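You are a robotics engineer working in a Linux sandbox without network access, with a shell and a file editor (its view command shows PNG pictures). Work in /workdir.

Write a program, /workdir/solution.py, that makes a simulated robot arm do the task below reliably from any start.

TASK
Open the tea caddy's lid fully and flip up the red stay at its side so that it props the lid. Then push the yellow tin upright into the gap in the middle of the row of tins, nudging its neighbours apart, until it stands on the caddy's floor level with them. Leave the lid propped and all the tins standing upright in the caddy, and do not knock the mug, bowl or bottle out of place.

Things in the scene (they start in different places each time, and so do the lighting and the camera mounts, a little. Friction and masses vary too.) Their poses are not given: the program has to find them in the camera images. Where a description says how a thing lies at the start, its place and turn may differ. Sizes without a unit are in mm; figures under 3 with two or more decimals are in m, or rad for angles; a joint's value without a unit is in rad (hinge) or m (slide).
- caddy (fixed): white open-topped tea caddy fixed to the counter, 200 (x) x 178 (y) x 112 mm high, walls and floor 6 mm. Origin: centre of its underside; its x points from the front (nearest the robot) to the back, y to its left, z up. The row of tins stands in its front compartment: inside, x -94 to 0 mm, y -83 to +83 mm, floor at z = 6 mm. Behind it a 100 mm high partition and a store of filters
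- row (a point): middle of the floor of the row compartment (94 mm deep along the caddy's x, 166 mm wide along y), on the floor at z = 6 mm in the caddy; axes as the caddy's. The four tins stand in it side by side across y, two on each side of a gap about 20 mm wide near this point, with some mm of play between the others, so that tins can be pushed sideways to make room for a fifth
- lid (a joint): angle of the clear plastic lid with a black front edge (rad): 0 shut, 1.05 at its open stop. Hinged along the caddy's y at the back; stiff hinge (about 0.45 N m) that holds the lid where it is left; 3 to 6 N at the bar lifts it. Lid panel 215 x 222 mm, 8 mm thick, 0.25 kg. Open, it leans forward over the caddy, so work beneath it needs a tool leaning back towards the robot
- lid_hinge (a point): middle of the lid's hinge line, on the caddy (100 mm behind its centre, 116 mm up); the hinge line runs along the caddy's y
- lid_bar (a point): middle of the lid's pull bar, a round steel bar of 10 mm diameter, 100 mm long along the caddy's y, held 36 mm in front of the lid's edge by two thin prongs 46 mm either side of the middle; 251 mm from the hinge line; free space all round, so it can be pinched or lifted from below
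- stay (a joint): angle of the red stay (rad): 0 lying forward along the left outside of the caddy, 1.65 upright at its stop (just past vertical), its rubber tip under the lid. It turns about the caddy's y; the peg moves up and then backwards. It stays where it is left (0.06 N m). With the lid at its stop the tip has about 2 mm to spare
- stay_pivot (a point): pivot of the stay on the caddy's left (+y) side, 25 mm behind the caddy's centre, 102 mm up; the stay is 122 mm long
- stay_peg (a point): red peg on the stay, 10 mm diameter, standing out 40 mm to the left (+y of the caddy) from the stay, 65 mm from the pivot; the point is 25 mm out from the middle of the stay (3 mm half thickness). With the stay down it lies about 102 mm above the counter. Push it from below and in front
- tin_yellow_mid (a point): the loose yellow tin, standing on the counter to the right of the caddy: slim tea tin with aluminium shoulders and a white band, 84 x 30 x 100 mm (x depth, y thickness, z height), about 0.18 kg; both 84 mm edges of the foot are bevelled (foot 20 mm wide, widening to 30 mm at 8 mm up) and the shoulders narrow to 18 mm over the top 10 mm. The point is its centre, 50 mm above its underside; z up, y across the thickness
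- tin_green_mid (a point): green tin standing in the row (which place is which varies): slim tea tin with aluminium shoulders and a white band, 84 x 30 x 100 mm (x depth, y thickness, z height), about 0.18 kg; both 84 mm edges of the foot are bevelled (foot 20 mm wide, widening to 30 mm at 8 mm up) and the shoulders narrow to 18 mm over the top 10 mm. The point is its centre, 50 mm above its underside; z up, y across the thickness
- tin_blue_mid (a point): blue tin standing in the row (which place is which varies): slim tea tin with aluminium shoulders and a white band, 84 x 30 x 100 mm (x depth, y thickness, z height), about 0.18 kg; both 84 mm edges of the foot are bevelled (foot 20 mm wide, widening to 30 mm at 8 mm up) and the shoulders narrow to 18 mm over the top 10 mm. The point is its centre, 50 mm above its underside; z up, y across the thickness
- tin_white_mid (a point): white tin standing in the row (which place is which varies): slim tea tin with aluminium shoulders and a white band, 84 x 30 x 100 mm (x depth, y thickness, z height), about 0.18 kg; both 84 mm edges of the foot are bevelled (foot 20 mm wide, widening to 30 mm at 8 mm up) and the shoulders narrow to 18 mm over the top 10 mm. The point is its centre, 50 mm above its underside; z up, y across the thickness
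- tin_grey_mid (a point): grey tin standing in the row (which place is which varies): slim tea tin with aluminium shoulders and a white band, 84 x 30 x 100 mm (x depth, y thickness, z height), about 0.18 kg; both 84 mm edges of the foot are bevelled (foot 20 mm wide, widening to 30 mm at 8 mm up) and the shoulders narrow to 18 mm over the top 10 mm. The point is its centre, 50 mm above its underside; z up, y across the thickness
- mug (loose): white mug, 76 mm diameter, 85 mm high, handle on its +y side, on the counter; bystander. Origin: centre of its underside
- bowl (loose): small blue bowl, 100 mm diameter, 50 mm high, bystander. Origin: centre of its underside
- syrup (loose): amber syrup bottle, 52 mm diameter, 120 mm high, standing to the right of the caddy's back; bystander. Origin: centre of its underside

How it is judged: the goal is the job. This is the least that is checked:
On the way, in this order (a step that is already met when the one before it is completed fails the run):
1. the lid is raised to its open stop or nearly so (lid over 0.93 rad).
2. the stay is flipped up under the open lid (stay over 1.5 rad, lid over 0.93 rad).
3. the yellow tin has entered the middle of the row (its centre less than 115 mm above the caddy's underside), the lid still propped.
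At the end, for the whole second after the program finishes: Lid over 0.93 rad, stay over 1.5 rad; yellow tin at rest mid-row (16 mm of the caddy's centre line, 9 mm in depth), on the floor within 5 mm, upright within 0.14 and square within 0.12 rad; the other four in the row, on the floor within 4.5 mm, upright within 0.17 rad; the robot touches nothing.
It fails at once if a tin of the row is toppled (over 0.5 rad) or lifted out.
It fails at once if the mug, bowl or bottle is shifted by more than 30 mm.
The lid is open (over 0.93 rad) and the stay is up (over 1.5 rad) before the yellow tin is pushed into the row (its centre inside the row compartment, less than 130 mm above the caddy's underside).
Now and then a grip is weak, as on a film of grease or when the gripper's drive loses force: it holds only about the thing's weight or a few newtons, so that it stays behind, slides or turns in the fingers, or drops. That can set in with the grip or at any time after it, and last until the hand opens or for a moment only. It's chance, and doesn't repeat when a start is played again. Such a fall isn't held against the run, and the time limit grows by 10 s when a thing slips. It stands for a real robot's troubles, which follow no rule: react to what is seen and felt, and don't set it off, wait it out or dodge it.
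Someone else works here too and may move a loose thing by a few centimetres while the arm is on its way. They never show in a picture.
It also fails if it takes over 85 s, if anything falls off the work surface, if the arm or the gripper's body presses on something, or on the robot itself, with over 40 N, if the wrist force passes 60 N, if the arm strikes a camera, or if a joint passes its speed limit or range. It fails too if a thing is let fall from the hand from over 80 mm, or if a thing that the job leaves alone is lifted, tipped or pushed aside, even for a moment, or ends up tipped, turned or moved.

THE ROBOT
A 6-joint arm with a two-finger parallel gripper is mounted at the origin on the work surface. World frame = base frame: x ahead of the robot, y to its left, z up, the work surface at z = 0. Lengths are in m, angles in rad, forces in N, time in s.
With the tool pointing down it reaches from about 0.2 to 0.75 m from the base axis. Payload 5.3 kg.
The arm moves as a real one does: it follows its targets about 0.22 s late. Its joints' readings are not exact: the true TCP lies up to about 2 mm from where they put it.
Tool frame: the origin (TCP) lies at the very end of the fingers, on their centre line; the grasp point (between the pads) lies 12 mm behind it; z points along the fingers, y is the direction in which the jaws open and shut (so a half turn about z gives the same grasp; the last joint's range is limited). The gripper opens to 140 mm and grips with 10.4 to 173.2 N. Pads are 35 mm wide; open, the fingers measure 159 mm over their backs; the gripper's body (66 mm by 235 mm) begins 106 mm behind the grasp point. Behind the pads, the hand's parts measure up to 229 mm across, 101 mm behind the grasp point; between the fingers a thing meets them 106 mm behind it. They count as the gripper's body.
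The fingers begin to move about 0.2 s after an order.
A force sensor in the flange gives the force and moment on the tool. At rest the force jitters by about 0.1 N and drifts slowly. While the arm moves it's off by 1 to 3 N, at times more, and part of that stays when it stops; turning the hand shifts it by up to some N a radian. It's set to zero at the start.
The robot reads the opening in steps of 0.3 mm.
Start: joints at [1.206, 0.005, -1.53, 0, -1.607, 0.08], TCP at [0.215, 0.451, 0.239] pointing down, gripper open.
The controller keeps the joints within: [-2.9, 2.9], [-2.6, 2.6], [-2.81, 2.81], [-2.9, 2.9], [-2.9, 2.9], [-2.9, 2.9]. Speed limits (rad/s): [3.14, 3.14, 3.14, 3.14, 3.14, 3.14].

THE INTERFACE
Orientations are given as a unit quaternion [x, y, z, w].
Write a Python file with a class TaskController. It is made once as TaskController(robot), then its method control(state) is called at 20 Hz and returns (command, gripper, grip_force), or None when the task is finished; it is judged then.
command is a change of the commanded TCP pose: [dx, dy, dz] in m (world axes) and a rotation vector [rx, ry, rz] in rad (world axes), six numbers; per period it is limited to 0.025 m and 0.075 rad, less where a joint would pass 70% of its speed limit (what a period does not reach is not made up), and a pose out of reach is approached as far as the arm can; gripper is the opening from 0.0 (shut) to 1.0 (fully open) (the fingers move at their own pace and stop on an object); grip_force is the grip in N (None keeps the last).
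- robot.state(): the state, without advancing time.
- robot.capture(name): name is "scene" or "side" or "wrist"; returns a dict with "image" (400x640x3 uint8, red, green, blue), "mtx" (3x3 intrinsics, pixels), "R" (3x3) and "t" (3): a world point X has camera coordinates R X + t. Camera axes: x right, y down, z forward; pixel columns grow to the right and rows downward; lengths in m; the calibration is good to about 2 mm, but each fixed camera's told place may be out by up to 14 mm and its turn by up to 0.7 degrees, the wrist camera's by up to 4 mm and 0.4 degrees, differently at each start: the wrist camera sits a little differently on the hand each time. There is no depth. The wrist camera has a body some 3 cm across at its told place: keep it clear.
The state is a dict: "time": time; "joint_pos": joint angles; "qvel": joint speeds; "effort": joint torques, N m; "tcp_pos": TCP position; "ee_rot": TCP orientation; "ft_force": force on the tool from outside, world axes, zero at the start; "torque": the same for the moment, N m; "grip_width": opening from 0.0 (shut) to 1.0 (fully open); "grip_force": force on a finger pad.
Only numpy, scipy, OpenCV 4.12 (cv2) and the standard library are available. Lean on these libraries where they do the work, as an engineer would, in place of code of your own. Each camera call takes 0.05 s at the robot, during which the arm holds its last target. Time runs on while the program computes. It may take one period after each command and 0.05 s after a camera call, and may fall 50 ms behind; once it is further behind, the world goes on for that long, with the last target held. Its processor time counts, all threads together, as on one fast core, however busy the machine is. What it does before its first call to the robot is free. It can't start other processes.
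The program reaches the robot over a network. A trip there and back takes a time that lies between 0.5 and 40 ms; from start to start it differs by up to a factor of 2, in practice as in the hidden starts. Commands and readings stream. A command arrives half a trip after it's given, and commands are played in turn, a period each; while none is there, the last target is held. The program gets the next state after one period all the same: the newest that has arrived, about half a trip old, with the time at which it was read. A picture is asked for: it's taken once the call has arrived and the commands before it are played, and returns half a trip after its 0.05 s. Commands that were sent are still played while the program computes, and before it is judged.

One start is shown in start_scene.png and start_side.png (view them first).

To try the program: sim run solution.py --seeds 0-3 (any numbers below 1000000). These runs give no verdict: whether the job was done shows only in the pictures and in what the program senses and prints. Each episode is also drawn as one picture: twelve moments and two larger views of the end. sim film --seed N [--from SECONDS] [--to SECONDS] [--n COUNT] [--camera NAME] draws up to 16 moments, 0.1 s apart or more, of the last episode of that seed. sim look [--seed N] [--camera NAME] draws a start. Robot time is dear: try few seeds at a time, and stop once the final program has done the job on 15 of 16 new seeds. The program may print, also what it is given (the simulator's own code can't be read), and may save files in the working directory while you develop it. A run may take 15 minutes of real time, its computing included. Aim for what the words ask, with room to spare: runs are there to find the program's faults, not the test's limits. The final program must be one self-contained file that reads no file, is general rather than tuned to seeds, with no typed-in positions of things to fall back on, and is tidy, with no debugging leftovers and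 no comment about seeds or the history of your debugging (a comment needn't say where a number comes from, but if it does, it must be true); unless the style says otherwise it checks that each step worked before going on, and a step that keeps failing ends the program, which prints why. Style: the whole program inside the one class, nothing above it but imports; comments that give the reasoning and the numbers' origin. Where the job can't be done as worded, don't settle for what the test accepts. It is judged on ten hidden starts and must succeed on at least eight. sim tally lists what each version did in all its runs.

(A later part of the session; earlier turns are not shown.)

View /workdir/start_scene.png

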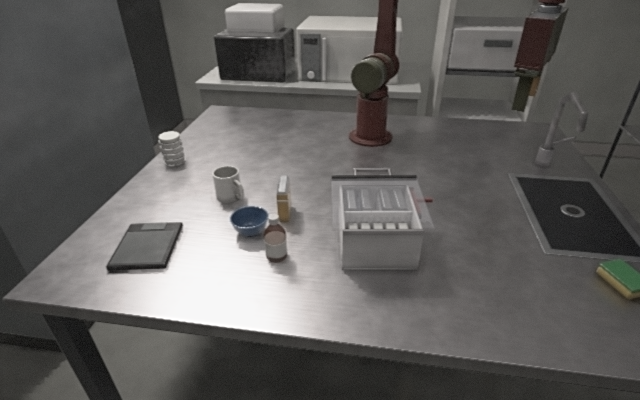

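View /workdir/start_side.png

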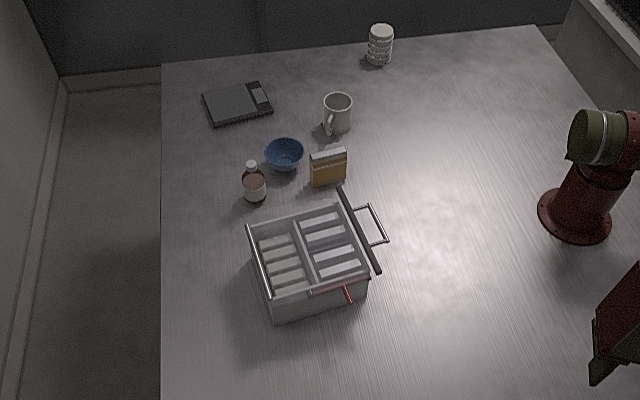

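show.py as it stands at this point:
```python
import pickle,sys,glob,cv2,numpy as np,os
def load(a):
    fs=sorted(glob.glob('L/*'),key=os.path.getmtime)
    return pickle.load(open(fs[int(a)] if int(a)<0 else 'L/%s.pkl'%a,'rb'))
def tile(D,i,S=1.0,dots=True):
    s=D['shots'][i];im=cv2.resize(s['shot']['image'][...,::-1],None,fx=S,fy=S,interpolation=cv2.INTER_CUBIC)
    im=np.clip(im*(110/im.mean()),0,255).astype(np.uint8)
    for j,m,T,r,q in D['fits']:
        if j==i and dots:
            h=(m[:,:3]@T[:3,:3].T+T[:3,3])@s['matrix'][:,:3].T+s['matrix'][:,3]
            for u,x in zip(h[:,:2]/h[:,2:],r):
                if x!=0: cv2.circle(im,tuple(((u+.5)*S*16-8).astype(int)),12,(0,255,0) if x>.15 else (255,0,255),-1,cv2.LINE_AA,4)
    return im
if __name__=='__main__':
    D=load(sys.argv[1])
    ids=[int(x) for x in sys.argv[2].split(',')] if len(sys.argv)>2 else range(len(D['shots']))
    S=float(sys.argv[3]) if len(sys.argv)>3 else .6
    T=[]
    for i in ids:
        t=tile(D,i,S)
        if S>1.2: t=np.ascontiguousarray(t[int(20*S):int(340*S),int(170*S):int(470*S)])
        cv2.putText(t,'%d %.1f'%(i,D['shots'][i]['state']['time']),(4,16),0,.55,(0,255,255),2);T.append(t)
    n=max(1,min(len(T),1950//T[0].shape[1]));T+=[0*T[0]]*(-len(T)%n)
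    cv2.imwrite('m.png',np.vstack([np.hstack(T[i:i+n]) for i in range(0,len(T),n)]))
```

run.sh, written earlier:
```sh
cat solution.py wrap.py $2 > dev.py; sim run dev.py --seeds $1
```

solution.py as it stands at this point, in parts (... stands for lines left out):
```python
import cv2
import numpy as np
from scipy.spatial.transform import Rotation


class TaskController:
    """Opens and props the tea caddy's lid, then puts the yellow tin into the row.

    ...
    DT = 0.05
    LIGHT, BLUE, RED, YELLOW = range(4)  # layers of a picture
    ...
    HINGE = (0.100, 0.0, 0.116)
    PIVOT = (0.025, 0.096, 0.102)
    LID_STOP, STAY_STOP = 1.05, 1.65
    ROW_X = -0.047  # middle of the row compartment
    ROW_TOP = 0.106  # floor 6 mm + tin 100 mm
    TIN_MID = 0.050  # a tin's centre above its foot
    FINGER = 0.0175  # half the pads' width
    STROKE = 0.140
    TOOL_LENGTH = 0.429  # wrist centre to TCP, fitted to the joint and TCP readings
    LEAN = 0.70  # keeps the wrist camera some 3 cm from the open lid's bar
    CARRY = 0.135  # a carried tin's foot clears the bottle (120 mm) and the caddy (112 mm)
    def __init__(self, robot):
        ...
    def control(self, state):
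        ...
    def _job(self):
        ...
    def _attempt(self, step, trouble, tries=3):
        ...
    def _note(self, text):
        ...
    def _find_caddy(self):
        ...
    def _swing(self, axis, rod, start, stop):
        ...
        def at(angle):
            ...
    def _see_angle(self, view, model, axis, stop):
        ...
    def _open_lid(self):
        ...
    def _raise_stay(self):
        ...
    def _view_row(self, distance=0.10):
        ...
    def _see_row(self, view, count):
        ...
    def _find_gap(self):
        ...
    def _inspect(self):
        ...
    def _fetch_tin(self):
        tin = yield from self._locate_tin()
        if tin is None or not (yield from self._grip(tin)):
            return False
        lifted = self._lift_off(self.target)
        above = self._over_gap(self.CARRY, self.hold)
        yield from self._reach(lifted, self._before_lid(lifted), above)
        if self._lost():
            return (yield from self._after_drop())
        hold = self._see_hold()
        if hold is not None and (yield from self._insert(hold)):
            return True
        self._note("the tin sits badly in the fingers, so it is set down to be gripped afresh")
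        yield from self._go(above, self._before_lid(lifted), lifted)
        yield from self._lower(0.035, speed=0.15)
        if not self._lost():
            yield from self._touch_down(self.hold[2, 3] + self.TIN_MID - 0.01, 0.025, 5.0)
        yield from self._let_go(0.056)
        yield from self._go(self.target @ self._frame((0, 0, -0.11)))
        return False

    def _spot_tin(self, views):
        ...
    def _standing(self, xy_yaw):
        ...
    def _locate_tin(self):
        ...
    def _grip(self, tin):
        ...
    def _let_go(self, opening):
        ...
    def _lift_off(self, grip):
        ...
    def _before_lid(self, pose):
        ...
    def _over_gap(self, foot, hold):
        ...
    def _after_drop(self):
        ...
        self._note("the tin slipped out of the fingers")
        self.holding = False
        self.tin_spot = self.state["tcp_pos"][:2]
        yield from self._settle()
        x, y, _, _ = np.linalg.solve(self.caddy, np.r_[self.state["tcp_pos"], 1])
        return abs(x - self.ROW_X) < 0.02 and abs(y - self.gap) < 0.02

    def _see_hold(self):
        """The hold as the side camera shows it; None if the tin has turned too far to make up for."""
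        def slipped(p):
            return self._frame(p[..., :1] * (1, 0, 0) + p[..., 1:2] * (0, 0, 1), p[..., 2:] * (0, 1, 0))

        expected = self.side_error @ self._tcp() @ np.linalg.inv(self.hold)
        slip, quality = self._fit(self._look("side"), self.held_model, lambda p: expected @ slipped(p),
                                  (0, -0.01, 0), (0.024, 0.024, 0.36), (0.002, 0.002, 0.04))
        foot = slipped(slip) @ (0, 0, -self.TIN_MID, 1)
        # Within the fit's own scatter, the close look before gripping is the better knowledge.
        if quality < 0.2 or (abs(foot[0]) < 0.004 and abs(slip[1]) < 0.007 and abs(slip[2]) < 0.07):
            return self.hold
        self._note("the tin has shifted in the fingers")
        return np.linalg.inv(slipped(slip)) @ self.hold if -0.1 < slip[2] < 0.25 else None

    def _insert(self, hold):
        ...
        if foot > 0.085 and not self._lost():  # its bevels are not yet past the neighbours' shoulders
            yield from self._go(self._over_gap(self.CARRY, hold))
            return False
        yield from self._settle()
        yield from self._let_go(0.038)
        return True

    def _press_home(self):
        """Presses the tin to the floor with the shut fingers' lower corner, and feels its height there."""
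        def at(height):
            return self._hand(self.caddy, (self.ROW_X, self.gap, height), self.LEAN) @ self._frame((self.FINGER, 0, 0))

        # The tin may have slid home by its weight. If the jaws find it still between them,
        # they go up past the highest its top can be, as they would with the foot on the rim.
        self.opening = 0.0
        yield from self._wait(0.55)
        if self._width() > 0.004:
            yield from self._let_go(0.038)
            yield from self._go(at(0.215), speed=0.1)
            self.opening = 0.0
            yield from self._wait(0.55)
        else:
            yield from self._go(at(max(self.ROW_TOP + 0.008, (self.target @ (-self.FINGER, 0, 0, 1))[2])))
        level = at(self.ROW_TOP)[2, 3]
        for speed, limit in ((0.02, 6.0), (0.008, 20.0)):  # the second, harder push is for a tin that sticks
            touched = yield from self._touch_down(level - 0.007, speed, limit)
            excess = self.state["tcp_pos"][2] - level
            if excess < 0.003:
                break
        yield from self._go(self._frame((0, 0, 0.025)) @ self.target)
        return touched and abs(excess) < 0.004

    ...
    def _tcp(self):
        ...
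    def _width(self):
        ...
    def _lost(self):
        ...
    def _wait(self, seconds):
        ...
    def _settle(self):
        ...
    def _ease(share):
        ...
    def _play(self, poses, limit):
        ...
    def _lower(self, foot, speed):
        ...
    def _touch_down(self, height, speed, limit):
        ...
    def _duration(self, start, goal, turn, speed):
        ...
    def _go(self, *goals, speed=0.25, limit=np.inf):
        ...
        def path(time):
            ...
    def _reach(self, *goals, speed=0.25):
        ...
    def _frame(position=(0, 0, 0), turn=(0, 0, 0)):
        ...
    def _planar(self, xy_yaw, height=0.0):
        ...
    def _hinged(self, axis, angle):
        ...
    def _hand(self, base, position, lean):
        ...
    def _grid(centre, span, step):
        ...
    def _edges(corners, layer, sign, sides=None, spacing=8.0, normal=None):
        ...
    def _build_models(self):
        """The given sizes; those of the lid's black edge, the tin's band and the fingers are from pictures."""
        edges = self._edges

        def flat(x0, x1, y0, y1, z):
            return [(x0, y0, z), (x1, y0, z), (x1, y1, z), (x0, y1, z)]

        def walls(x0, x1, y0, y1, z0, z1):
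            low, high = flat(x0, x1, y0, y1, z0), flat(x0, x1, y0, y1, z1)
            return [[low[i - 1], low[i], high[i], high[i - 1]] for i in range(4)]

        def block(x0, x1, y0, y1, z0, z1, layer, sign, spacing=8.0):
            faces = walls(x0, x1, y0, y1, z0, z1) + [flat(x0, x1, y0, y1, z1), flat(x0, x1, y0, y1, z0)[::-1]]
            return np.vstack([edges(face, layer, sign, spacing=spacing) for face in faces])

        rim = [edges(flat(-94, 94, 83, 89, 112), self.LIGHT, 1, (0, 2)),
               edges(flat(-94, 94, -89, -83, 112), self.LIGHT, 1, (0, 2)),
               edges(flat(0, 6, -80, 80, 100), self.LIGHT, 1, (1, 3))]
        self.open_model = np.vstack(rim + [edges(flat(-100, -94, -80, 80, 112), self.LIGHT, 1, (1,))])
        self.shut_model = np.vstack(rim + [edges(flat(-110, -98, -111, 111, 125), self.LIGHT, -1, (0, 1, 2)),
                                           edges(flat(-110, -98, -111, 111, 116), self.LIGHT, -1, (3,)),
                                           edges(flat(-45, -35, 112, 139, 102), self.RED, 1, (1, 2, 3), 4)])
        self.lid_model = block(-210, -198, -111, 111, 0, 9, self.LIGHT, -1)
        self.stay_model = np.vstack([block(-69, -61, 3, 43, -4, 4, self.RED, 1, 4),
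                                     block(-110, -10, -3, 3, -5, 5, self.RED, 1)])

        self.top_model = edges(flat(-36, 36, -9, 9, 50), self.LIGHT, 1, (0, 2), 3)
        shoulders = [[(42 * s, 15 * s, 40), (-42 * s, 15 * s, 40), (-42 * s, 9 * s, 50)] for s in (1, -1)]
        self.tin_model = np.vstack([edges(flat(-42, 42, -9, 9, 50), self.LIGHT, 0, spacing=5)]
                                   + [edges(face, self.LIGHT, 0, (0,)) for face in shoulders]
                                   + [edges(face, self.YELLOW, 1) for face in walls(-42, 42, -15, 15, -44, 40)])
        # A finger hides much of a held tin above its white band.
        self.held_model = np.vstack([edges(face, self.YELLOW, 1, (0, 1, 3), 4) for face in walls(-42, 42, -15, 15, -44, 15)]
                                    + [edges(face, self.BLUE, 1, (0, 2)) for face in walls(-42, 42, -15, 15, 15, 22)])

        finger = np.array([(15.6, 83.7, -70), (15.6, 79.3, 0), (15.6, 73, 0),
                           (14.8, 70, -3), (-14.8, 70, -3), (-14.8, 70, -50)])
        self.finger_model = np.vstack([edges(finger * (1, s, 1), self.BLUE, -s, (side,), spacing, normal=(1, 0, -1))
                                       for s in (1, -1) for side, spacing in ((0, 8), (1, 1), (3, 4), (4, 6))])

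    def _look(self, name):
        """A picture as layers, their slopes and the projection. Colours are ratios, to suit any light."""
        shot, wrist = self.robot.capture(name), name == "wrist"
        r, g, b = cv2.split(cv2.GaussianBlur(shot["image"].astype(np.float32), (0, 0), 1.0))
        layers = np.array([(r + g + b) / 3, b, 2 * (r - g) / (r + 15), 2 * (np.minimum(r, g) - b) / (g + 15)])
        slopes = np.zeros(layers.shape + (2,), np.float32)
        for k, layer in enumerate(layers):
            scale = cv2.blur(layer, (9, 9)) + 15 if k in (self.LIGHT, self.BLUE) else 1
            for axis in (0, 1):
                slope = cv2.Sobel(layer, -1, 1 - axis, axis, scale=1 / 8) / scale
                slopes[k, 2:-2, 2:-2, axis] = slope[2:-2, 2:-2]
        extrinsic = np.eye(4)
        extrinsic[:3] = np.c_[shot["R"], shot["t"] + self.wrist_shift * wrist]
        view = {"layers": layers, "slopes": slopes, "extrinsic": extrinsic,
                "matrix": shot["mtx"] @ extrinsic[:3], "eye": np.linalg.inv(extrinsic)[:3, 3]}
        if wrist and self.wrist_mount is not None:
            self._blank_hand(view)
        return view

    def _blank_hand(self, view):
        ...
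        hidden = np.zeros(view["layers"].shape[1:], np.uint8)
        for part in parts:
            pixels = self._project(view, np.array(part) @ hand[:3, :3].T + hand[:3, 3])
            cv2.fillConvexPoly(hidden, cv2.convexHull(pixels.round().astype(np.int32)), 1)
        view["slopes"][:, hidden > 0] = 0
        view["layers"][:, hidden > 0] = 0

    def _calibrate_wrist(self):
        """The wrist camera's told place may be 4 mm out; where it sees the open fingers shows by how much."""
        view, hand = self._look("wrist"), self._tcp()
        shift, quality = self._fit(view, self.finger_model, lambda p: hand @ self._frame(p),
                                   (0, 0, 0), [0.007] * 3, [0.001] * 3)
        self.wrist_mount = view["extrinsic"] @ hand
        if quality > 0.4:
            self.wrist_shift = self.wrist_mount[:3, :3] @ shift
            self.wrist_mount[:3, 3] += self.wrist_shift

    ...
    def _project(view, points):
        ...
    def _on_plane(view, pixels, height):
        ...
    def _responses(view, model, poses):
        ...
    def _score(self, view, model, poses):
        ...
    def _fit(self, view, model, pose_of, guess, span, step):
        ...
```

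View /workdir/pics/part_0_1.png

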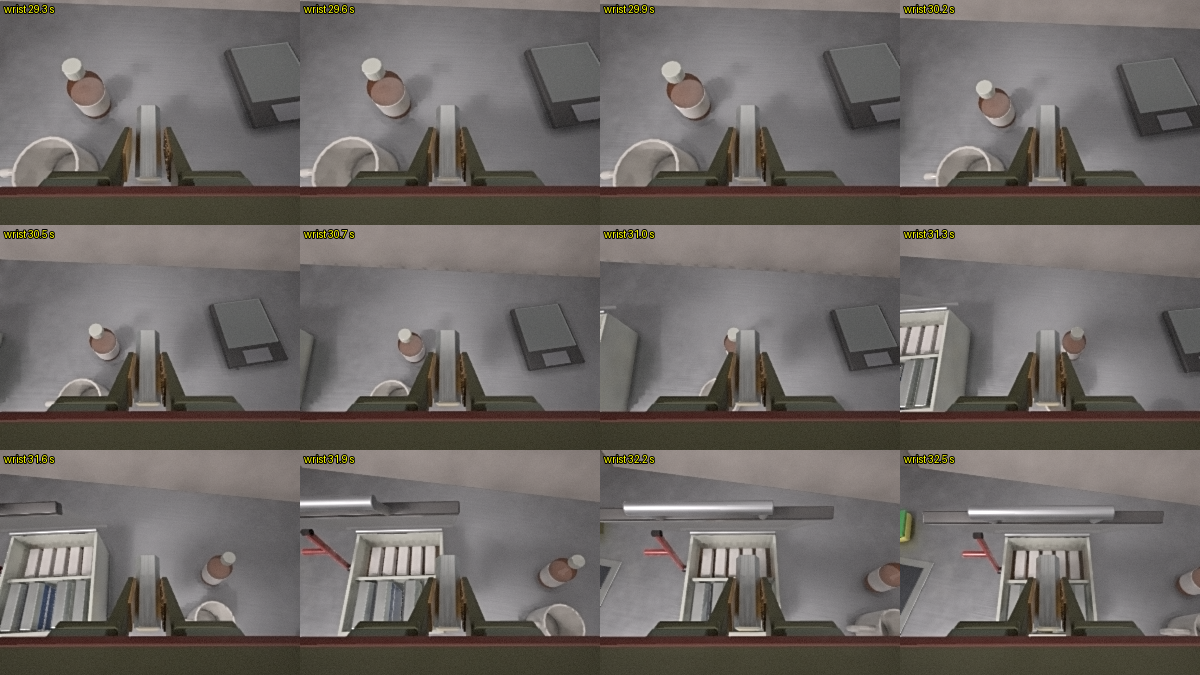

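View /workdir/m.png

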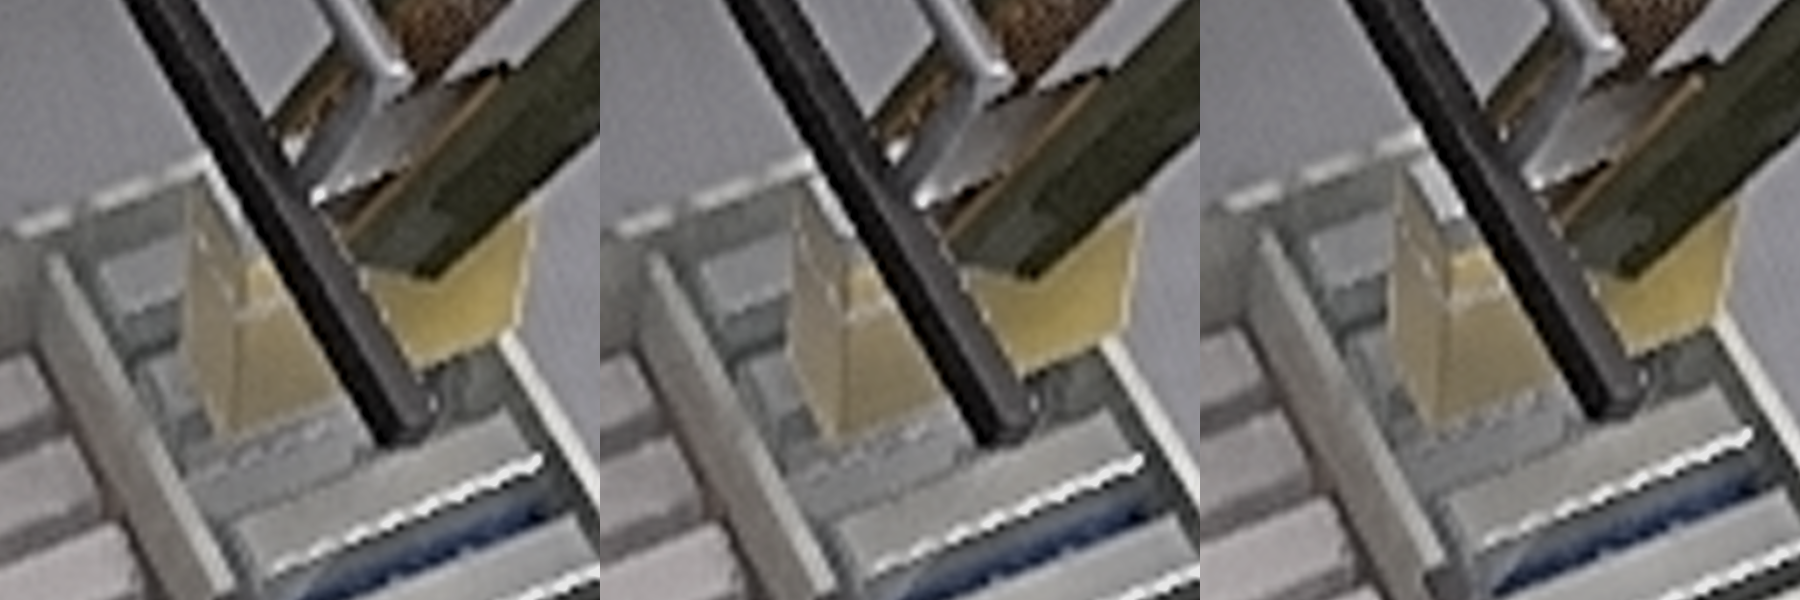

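```bash
cd /workdir; cat > off.py <<'E'
from show import *
import importlib,solution
class Fake:
    def capture(s,n): return s.shot
c=solution.TaskController(Fake())
def view(D,i):
    s=D['shots'][i];c.state=s['state'];c.wrist_shift=s['shift'];c.wrist_mount=s['mount'];c.robot.shot=s['shot'];c.caddy=D['caddy'];c.side_error=D.get('side_error')
    return c._look(s['name'])
def flat(x0, x1, y0, y1, z): return [(x0, y0, z), (x1, y0, z), (x1, y1, z), (x0, y1, z)]
def walls(x0, x1, y0, y1, z0, z1):
    low, high = flat(x0, x1, y0, y1, z0), flat(x0, x1, y0, y1, z1)
    return [[low[i - 1], low[i], high[i], high[i - 1]] for i in range(4)]
E
cat > t7.py <<'E'
from off import *
import itertools
runs=[('156617',11),('156617',16),('156026',11),('156711',11),('156080',11),('156106',11)]
def blank(v,pose,pts,d=3):
    m=np.zeros((400,640),np.uint8);px=c._project(v,np.array(pts)@pose[:3,:3].T+pose[:3,3])
    cv2.fillConvexPoly(m,cv2.convexHull(px.round().astype(np.int32)),1);m=cv2.dilate(m,np.ones((2*d+1,2*d+1),np.uint8));v['slopes'][:,m>0]=0
def slipped(p): return c._frame(p[..., :1] * (1, 0, 0) + p[..., 1:2] * (0, 0, 1), p[..., 2:] * (0, 1, 0))
E=c._edges
Y=[E(f,c.YELLOW,1,(0,1,3),4) for f in walls(-42,42,-15,15,-44,15)]
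models=dict(Y=np.vstack(Y),YB=c.held_model,YL=np.vstack(Y+[E(f,c.LIGHT,0,(0,1,3),6) for f in walls(-42,42,-15,15,-43,15)]),
 YLB=np.vstack(Y+[E(f,c.LIGHT,0,(1,3),6) for f in walls(-42,42,-15,15,-43,15)]+[E(f,c.LIGHT,1,(0,2),6) for f in walls(-42,42,-15,15,15,21)]))
for n,m in models.items():
  print(n)
  for a,i in runs:
    D=load(a);v=view(D,i);S=D['side_error']
    blank(v,S@c._tcp(),list(itertools.product((-.018,.018),(-.015,-.026),(0,-.11))))
    blank(v,S@c.caddy@c._hinged(c.HINGE,1.05),list(itertools.product((-.210,-.198),(-.111,.111),(.003,.014))),3)
    ex=S@c._tcp()@np.linalg.inv(c.hold)
    p,q=c._fit(v,m,lambda p:ex@slipped(p),(0,-.01,0),(.024,.024,.36),(.002,.002,.04))
    p0,q0=c._fit(v,m,lambda p:ex@slipped(p),(0,0,0),(.002,.004,.02),(.001,.002,.02))
    print('  ',a,p.round(4),'foot %.1f'%((p[0]-.05*p[2])*1000),round(q,2),round(q0,2))
E
python3 t7.py
cat > t8.py <<'E'
from off import *
E=c._edges
sh=[[(36*s,15*s,40),(-36*s,15*s,40),(-36*s,9*s,50)] for s in (1,-1)]
top=c.top_model
un=E(flat(-36,36,-9,9,50),0,0,(0,2),3)
models=dict(top=top,sh=np.vstack([top]+[E(f,0,0,(0,),6) for f in sh]),
  sh2=np.vstack([top,un]+[E(f,0,0,(0,),3) for f in sh]),
  sh3=np.vstack([top]+[E(f,0,0,(0,),3) for f in sh]))
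for a,i,n in [('156026',6,4),('215271',5,4),('215271',6,4),('156617',6,4),('156711',6,4),('156080',6,4),('156106',6,4),('156026',12,5),('156711',12,5),('156080',12,5),('156106',12,5)]:
    D=load(a);v=view(D,i);print(a,i)
    for k,m in models.items():
        c.top_model=m;r=c._see_row(v,n);print('   ',k,(r[0]*1000).round(1),round(r[1],2))
# strip
for a in ('156617','156026','156711','156080','156106'):
    D=load(a);v=view(D,3);w=view(D,4)
    def pose(p): return c._frame(p[:,:1]*(1,0,0)+p[:,1:]*(0,0,1))
    G=c._grid((0,0),(.008,.01),(.0005,.0005))
    m=c.lid_model
    s=c._score(v,m,c.caddy@c._hinged(c.HINGE,0.)@pose(G))+c._score(w,m,c.caddy@c._hinged(c.HINGE,1.05)@pose(G))
    print(a,G[s.argmax()],s.max())
E
python3 t8.py
```

```text
Y
   156617 [-0.001  -0.0042 -0.11  ] foot 4.5 0.44 0.44
   156617 [-0.0019 -0.0069 -0.045 ] foot 0.4 0.42 0.42
   156026 [ 0.005  -0.0011  0.0225] foot 3.9 1.1 0.92
   156711 [ 0.003   0.0035 -0.005 ] foot 3.3 0.87 0.87
   156080 [-0.0015 -0.0041  0.0025] foot -1.6 0.66 0.66
   156106 [-0.0006 -0.0111  0.0325] foot -2.2 1.01 0.94
YB
   156617 [-0.0006 -0.0066 -0.0175] foot 0.2 0.41 0.41
   156617 [-0.0009 -0.0072 -0.02  ] foot 0.1 0.41 0.41
   156026 [ 0.005  -0.0011  0.0225] foot 3.9 1.09 0.92
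   156711 [0.0046 0.0021 0.04  ] foot 2.6 0.86 0.78
   156080 [-0.0018 -0.004   0.    ] foot -1.8 0.67 0.67
   156106 [-0.0009 -0.0101  0.035 ] foot -2.6 0.9 0.76
YL
   156617 [-0.0006 -0.0005 -0.11  ] foot 4.9 0.43 0.43
   156617 [-0.0004 -0.0085  0.045 ] foot -2.6 0.45 0.46
   156026 [ 0.0061 -0.0054  0.1275] foot -0.3 0.64 0.85
   156711 [ 0.0018 -0.0349  0.1425] foot -5.4 0.55 0.94
   156080 [ 0.0001 -0.0024  0.02  ] foot -0.9 0.61 0.61
   156106 [ 0.0002 -0.0096 -0.0175] foot 1.1 0.87 0.84
YLB
   156617 [ 0.0009 -0.0054 -0.07  ] foot 4.4 0.41 0.41
   156617 [-0.0006 -0.0089 -0.055 ] foot 2.1 0.42 0.41
   156026 [ 0.0042 -0.0019  0.02  ] foot 3.3 0.88 0.88
   156711 [ 0.0011 -0.0378  0.1425] foot -6.0 0.39 0.95
   156080 [-0.0001 -0.0052  0.0375] foot -2.0 0.6 0.6
   156106 [-0.0014 -0.0109  0.125 ] foot -7.6 0.46 0.68
156026 6
    top [-60.  -23.5  15.5  61.5] 0.6
    sh [-60.  -23.5  22.5  61. ] 0.74
    sh2 [-60.  -23.5  22.5  61.5] 0.75
    sh3 [-60.  -23.5  22.5  61.5] 0.71
215271 5
    top [-59.5 -23.   23.   61.5] 0.64
    sh [-60.  -23.5  22.5  61.5] 0.76
    sh2 [-60.  -23.5  22.5  61.5] 0.75
    sh3 [-60.  -23.5  22.5  61. ] 0.71
215271 6
    top [-59.5 -23.   23.   61.5] 0.64
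    sh [-60.  -23.5  22.5  61.5] 0.75
    sh2 [-60.  -23.5  22.5  61.5] 0.75
    sh3 [-60.  -23.5  22.5  61.5] 0.71
156617 6
    top [-61.5 -27.   26.5  61. ] 0.75
    sh [-61.5 -27.   26.   61. ] 0.69
    sh2 [-61.5 -27.   26.   61. ] 0.7
    sh3 [-61. -27.  26.  61.] 0.63
156711 6
    top [-61.5 -25.   26.   63. ] 0.75
    sh [-61.5 -24.5  26.   63. ] 0.67
    sh2 [-61.5 -24.5  26.   63. ] 0.67
    sh3 [-61.5 -24.5  26.   61.5] 0.63
156080 6
    top [-61.5 -26.5  25.   61. ] 1.2
    sh [-61.5 -27.   25.   61. ] 1.06
    sh2 [-61.5 -27.   25.   61. ] 1.07
    sh3 [-61.5 -27.   25.   61. ] 0.92
156106 6
    top [-59.5 -24.   26.   62. ] 1.07
    sh [-60.  -23.5  26.   62.5] 0.88
    sh2 [-60.  -23.5  26.   62.5] 0.88
    sh3 [-60.  -23.   25.5  62.5] 0.77
156026 12
    top [-65.  -32.5   1.   31.   61. ] 0.57
    sh [-64.5 -32.5   1.   31.   61. ] 0.59
    sh2 [-66.  -32.5   1.   31.   61. ] 0.58
    sh3 [-64.  -32.5   1.   31.5  61.5] 0.6
156711 12
    top [-61.5 -26.5   3.5  33.5  63.5] 0.79
    sh [-61.5 -26.5   3.5  33.   63.5] 0.65
    sh2 [-61.5 -26.5   3.5  33.   63.5] 0.65
    sh3 [-61.5 -26.5   3.   33.   63.5] 0.59
156080 12
    top [-62.5 -32.5  -3.   27.   60.5] 1.15
    sh [-62.5 -32.5  -3.   27.   61. ] 1.05
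    sh2 [-62.5 -32.5  -3.   27.   60.5] 1.05
    sh3 [-62.5 -32.5  -3.   27.   61. ] 0.9
156106 12
    top [-61.  -31.5  -1.5  28.5  62. ] 0.97
    sh [-61.5 -31.5  -1.5  28.5  62. ] 0.81
    sh2 [-61.5 -31.5  -1.5  28.5  62. ] 0.82
    sh3 [-61.5 -31.5  -1.5  28.5  62. ] 0.7
156617 [-0.0025  0.005 ] 0.42766684
156026 [-0.001  0.005] 0.51579964
156711 [-0.0015  0.0045] 0.51611036
156080 [-0.0015  0.0035] 0.59678465
156106 [-0.0005  0.0035] 0.5794639
```

```bash
cd /workdir; cat > ed.py <<'E'
s=open('solution.py').read()
def rep(a,b):
    global s
    assert s.count(a)==1,(s.count(a),a); s=s.replace(a,b)
def between(a,b,new):
    global s
    i=s.index(a); j=s.index(b,i); s=s[:i]+new+s[j:]
rep("import cv2\n","import itertools\n\nimport cv2\n")
rep("""        hold = self._see_hold()
        if hold is not None and (yield from self._insert(hold)):
            return True
""","""        # The side camera places the foot to some 4 mm, the close look before gripping to 1 or 2.
        # So a small shift is believed only once the tin has caught.
        for doubt in (0.006, 0.0):
            hold = self._see_hold(doubt)
            if hold is None:
                break
            if (yield from self._insert(hold)):
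                return True
""")
between("    def _see_hold(self):","    def _press_home(self):",'''    def _see_hold(self, doubt):
        """The hold as the side camera shows it; None if the tin has turned too far to make up for."""
        def slipped(p):  # forward, up, pitch
            return self._frame(p[..., :1] * (1, 0, 0) + p[..., 1:2] * (0, 0, 1), p[..., 2:] * (0, 1, 0))

        view, hand = self._look("side"), self.side_error @ self._tcp()
        lid = self.side_error @ self.caddy @ self._hinged(self.HINGE, self.LID_STOP)
        self._blank(view, hand, (-0.018, 0.018), (-0.026, -0.015), (-0.11, 0), margin=3)  # the near finger
        self._blank(view, lid, (-0.211, -0.199), (-0.111, 0.111), (0.004, 0.013), margin=3)  # the black edge
        expected = hand @ np.linalg.inv(self.hold)
        slip, quality = self._fit(view, self.held_model, lambda p: expected @ slipped(p),
                                  (0, -0.01, 0), (0.024, 0.024, 0.36), (0.002, 0.002, 0.04))
        if quality < 0.25 or abs((slipped(slip) @ (0, 0, -self.TIN_MID, 1))[0]) < doubt:
            return self.hold
        self._note("the tin has shifted in the fingers")
        # Righting the tin changes the hand's lean, and less lean brings the camera nearer the bar.
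        return np.linalg.inv(slipped(slip)) @ self.hold if -0.1 < slip[2] < 0.25 else None

    def _insert(self, hold):
        """Pushes the held tin down the gap and lets go. False, and lifted again, if it catches at the top."""
        if hold is not self.hold:
            yield from self._reach(self._over_gap(self.CARRY, hold))
        # The fingers are too thick to pass between the tins, so they stop 2 mm above their tops.
        lowest = (self.target @ (-self.FINGER, 0, 0, 1))[2]
        yield from self._touch_down(self.target[2, 3] - lowest + self.ROW_TOP + 0.002, 0.028, 10.0)
        foot = (self._tcp() @ np.linalg.inv(hold))[2, 3] - self.TIN_MID
        if foot > 0.085 and not self._lost():  # its bevels are not yet past the neighbours' shoulders
            yield from self._reach(self._over_gap(self.CARRY, self.hold))
            return self._lost()
        yield from self._let_go(0.038)
        return True

''')
rep("""edges(flat(-110, -98, -111, 111, 125), self.LIGHT, -1, (0, 1, 2)),
                                           edges(flat(-110, -98, -111, 111, 116), self.LIGHT, -1, (3,)),""","""edges(flat(-111, -99, -111, 111, 129), self.LIGHT, -1, (0, 1, 2)),
                                           edges(flat(-111, -99, -111, 111, 120), self.LIGHT, -1, (3,)),""")
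rep("block(-210, -198, -111, 111, 0, 9,","block(-211, -199, -111, 111, 4, 13,")
rep("""        self.top_model = edges(flat(-36, 36, -9, 9, 50), self.LIGHT, 1, (0, 2), 3)
        shoulders = [[(42 * s, 15 * s, 40), (-42 * s, 15 * s, 40), (-42 * s, 9 * s, 50)] for s in (1, -1)]
""","""        # A tin's flat top is nearly always brighter than its shoulders, but need not be.
        shoulders = [[(42 * s, 15 * s, 40), (-42 * s, 15 * s, 40), (-42 * s, 9 * s, 50)] for s in (1, -1)]
        self.top_model = np.vstack([edges(flat(-36, 36, -9, 9, 50), self.LIGHT, sign, (0, 2), 3) for sign in (1, 0)]
                                   + [edges(face, self.LIGHT, 0, (0,), 3) for face in shoulders])
""")
between("            self._blank_hand(view)","    def _calibrate_wrist",'''            hand, jaw = np.linalg.solve(extrinsic, self.wrist_mount), self._width() / 2
            self._blank(view, hand, (-0.01, 0.033), (-0.12, 0.12), (-0.118,))  # the gripper's body
            for s in (1, -1):  # the fingers, which thicken towards it
                self._blank(view, hand, (-0.018, 0.018), (s * jaw, s * (jaw + 0.010)), (-0.11, 0))
                self._blank(view, hand, (-0.018, 0.018), (s * jaw, s * (jaw + 0.016)), (-0.11, -0.03))
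        return view

    def _blank(self, view, pose, xs, ys, zs, margin=2):
        """Takes a box that is in the way out of the picture, with a margin in pixels."""
        corners = np.array(list(itertools.product(xs, ys, zs))) @ pose[:3, :3].T + pose[:3, 3]
        hull = cv2.convexHull(self._project(view, corners).round().astype(np.int32))
        hidden = cv2.fillConvexPoly(np.zeros(view["layers"].shape[1:], np.uint8), hull, 1)
        rows, columns = np.nonzero(cv2.dilate(hidden, None, iterations=margin))
        view["slopes"][:, rows, columns] = 0
        view["layers"][:, rows, columns] = 0

''')
open('solution.py','w').write(s)
E
python3 ed.py; bash run.sh 1,5-11 2>&1 | tee r1.txt | grep -v "finger\|open\|drawn" || true
```

```text
seed 1: ran (42.37 s, 0.37 s of it while the program computed)
  peaks (forces smoothed over 0.04 s; joint_speed as a share of its limit): {'wrist_N': 15.69, 'joint_speed': 0.4}
  printed:
       0.0 #1 shut [0.5879 0.1459 0.1763] 1.0
       3.0 #3 shut [0.589  0.1475 0.1738] 0.88
       11.5 #4 lid [1.0588] 0.39
       22.3 #5 stay [1.6494] 0.46
       22.6 row [-0.0615 -0.027   0.026   0.061 ] 0.7008
       25.9 #7 tin [ 0.5919 -0.293   0.06  ] 0.61
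       27.4 #10 tin [ 0.5921 -0.2931  0.0525] 0.64
       33.0 #11 held [ 0.     -0.0036 -0.01  ] 0.41
       36.8 down False z 0.1206 goal 0.1193 maxF 1.4 w 29.6
       39.1 down True z 0.1164 goal 0.1103 maxF 13.4 w 0.6
       40.8 #12 stay [1.6484] 0.45
       40.8 row [-0.062 -0.032 -0.002  0.03   0.061] 0.7226
    40.8 s: done, with the lid propped and five tins in the row.
    END 40.7667 /workdir/L/158520.pkl
seed 5: ran (41.11 s, 0.22 s of it while the program computed)
  peaks (forces smoothed over 0.04 s; joint_speed as a share of its limit): {'wrist_N': 13.55, 'joint_speed': 0.6}
  printed:
       0.0 #1 shut [ 0.6537  0.0577 -0.0825] 0.95
       2.6 #3 shut [ 0.6556  0.0552 -0.09  ] 0.81
       10.8 #4 lid [1.0481] 0.37
       21.2 #5 stay [1.6188] 0.44
       21.5 row [-0.062  -0.023   0.0265  0.0615] 0.7734
       24.3 #7 tin [ 0.6173 -0.2776  0.265 ] 0.5
       25.8 #10 tin [ 0.6169 -0.278   0.2725] 0.66
       31.9 #11 held [ 0.0048 -0.005   0.025 ] 1.1
       35.6 down False z 0.1205 goal 0.1193 maxF 1.8 w 29.6
       37.9 down True z 0.116 goal 0.1103 maxF 11.7 w 0.6
       39.5 #12 stay [1.6525] 0.44
       39.5 row [-0.062  -0.032  -0.002   0.028   0.0615] 0.7383
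    39.5 s: done, with the lid propped and five tins in the row.
    END 39.525 /workdir/L/158571.pkl
seed 6: ran (43.87 s, 0.37 s of it while the program computed)
  peaks (forces smoothed over 0.04 s; joint_speed as a share of its limit): {'wrist_N': 14.85, 'joint_speed': 0.46}
  printed:
       0.0 #1 shut [ 0.6129  0.0882 -0.0575] 0.95
       2.6 #3 shut [ 0.612   0.0795 -0.0512] 0.85
       11.1 #4 lid [1.05] 0.54
       21.7 #5 stay [1.6462] 0.47
       22.0 row [-0.0605 -0.0265  0.027   0.06  ] 0.7136
       26.5 #7 tin [ 0.4518 -0.4334  0.02  ] 0.41
       28.1 #10 tin [ 0.4531 -0.4332  0.02  ] 0.46
       34.6 #11 held [ 0.0001  0.0056 -0.0525] 0.92
       38.3 down False z 0.1205 goal 0.1193 maxF 1.6 w 29.6
       40.6 down True z 0.1163 goal 0.1103 maxF 12.8 w 0.6
       42.3 #12 stay [1.6438] 0.46
       42.3 row [-0.06   -0.031  -0.0005  0.033   0.0645] 0.6337
    42.3 s: done, with the lid propped and five tins in the row.
    END 42.2667 /workdir/L/158540.pkl
seed 7: ran (44.4 s, 0.31 s of it while the program computed)
  peaks (forces smoothed over 0.04 s; joint_speed as a share of its limit): {'wrist_N': 17.94, 'joint_speed': 0.5}
  printed:
       0.0 #1 shut [ 0.6066  0.142  -0.1044] 0.9
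       2.7 #3 shut [ 0.6038  0.1377 -0.1106] 0.83
       11.2 #4 lid [1.0503] 0.44
       22.0 #5 stay [1.6725] 0.43
       22.3 row [-0.06   -0.0255  0.024   0.062 ] 0.9691
       26.8 #7 tin [ 0.5752 -0.341  -0.11  ] 0.7
       28.4 #10 tin [ 0.5756 -0.3401 -0.11  ] 0.91
       35.1 #11 held [-0.001  -0.0019 -0.0425] 0.78
       38.8 down False z 0.1205 goal 0.1193 maxF 2.3 w 29.6
       41.1 down True z 0.1161 goal 0.1103 maxF 11.6 w 0.6
       42.8 #12 stay [1.6625] 0.44
       42.8 row [-0.0605 -0.0305  0.001   0.0315  0.062 ] 0.9652
    42.8 s: done, with the lid propped and five tins in the row.
    END 42.7917 /workdir/L/158571.pkl
seed 8: ran (42.11 s, 0.28 s of it while the program computed)
  peaks (forces smoothed over 0.04 s; joint_speed as a share of its limit): {'wrist_N': 16.14, 'joint_speed': 0.51}; upsets: ['tin_yellow was moved 16 mm at 24.7 s']
  printed:
       0.0 #1 shut [0.6169 0.0476 0.1125] 0.93
       3.8 #3 shut [0.6236 0.0633 0.1063] 0.91
       12.3 #4 lid [1.0584] 0.47
       23.1 #5 stay [1.6491] 0.51
       23.4 row [-0.0615 -0.0245  0.024   0.0615] 0.7058
       25.9 #7 tin [ 0.5189 -0.213  -0.245 ] 0.61
       27.9 #10 tin [ 0.5189 -0.2121 -0.2488] 0.62
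       32.8 #11 held [-0.0005 -0.0006 -0.0075] 0.31
       36.6 down False z 0.1205 goal 0.1193 maxF 1.9 w 29.6
       38.9 down True z 0.1164 goal 0.1103 maxF 13.1 w 0.6
       40.5 #12 stay [1.6491] 0.52
       40.5 row [-0.063  -0.033  -0.003   0.0265  0.0615] 0.6752
    40.5 s: done, with the lid propped and five tins in the row.
    END 40.5083 /workdir/L/159175.pkl
seed 9: ran (42.21 s, 0.33 s of it while the program computed)
  peaks (forces smoothed over 0.04 s; joint_speed as a share of its limit): {'wrist_N': 17.02, 'joint_speed': 0.43}; upsets: ['tin_yellow was moved 22 mm at 24.5 s']
  printed:
       0.0 #1 shut [0.6273 0.0859 0.1238] 0.74
       3.3 #3 shut [0.6237 0.0653 0.1075] 0.84
       11.7 #4 lid [1.0544] 0.39
       22.3 #5 stay [1.6425] 0.43
       22.6 row [-0.06   -0.025   0.0265  0.062 ] 0.5817
       25.6 #7 tin [ 0.5794 -0.3698  0.32  ] 0.66
       27.1 #10 tin [ 0.579  -0.3702  0.3163] 0.67
       33.0 #11 held [ 0.0015 -0.0025 -0.03  ] 0.43
       36.7 down False z 0.1204 goal 0.1193 maxF 1.9 w 29.6
       39.0 down True z 0.1167 goal 0.1103 maxF 13.4 w 0.6
       40.6 #12 stay [1.6403] 0.42
       40.6 row [-0.0595 -0.0275  0.003   0.033   0.065 ] 0.6167
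    40.6 s: done, with the lid propped and five tins in the row.
    END 40.625 /workdir/L/159143.pkl
seed 10: ran (40.71 s, 0.32 s of it while the program computed)
  peaks (forces smoothed over 0.04 s; joint_speed as a share of its limit): {'wrist_N': 13.71, 'joint_speed': 0.53}
  printed:
       0.0 #1 shut [ 0.646   0.0435 -0.1356] 0.83
       2.7 #3 shut [ 0.6504  0.026  -0.1419] 0.83
       10.9 #4 lid [1.0447] 0.46
       21.4 #5 stay [1.6216] 0.48
       21.7 row [-0.0625 -0.0235  0.026   0.0625] 0.7705
       24.6 #7 tin [ 0.4891 -0.234  -0.105 ] 0.51
       26.2 #10 tin [ 0.4895 -0.2334 -0.1012] 0.57
       31.4 #11 held [ 0.0038 -0.0018 -0.0025] 0.77
       35.2 down False z 0.1205 goal 0.1193 maxF 2.6 w 29.6
       37.5 down True z 0.116 goal 0.1103 maxF 9.7 w 0.6
       39.1 #12 stay [1.6416] 0.48
       39.1 row [-0.063  -0.033  -0.003   0.027   0.0625] 0.6529
    39.1 s: done, with the lid propped and five tins in the row.
    END 39.1083 /workdir/L/159157.pkl
seed 11: ran (44.88 s, 0.28 s of it while the program computed)
  peaks (forces smoothed over 0.04 s; joint_speed as a share of its limit): {'wrist_N': 22.63, 'joint_speed': 0.51}
  printed:
       0.0 #1 shut [ 0.5795  0.0086 -0.1806] 0.96
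       2.8 #3 shut [ 0.5673  0.0145 -0.1944] 0.93
       11.2 #4 lid [1.0563] 0.44
       21.9 #5 stay [1.6372] 0.51
       22.2 row [-0.0595 -0.0245  0.0245  0.0605] 0.8125
       26.9 #7 tin [ 0.5235 -0.382   0.185 ] 0.36
       28.4 #10 tin [ 0.523  -0.3814  0.185 ] 0.53
       35.6 #11 held [ 0.0021 -0.0044  0.05  ] 0.71
       39.3 down False z 0.1205 goal 0.1193 maxF 2.0 w 29.6
       41.6 down True z 0.1163 goal 0.1103 maxF 12.9 w 0.6
       43.3 #12 stay [1.6412] 0.51
       43.3 row [-0.0605 -0.03    0.002   0.0315  0.0615] 0.8012
    43.3 s: done, with the lid propped and five tins in the row.
    END 43.2833 /workdir/L/159214.pkl
8 run
```

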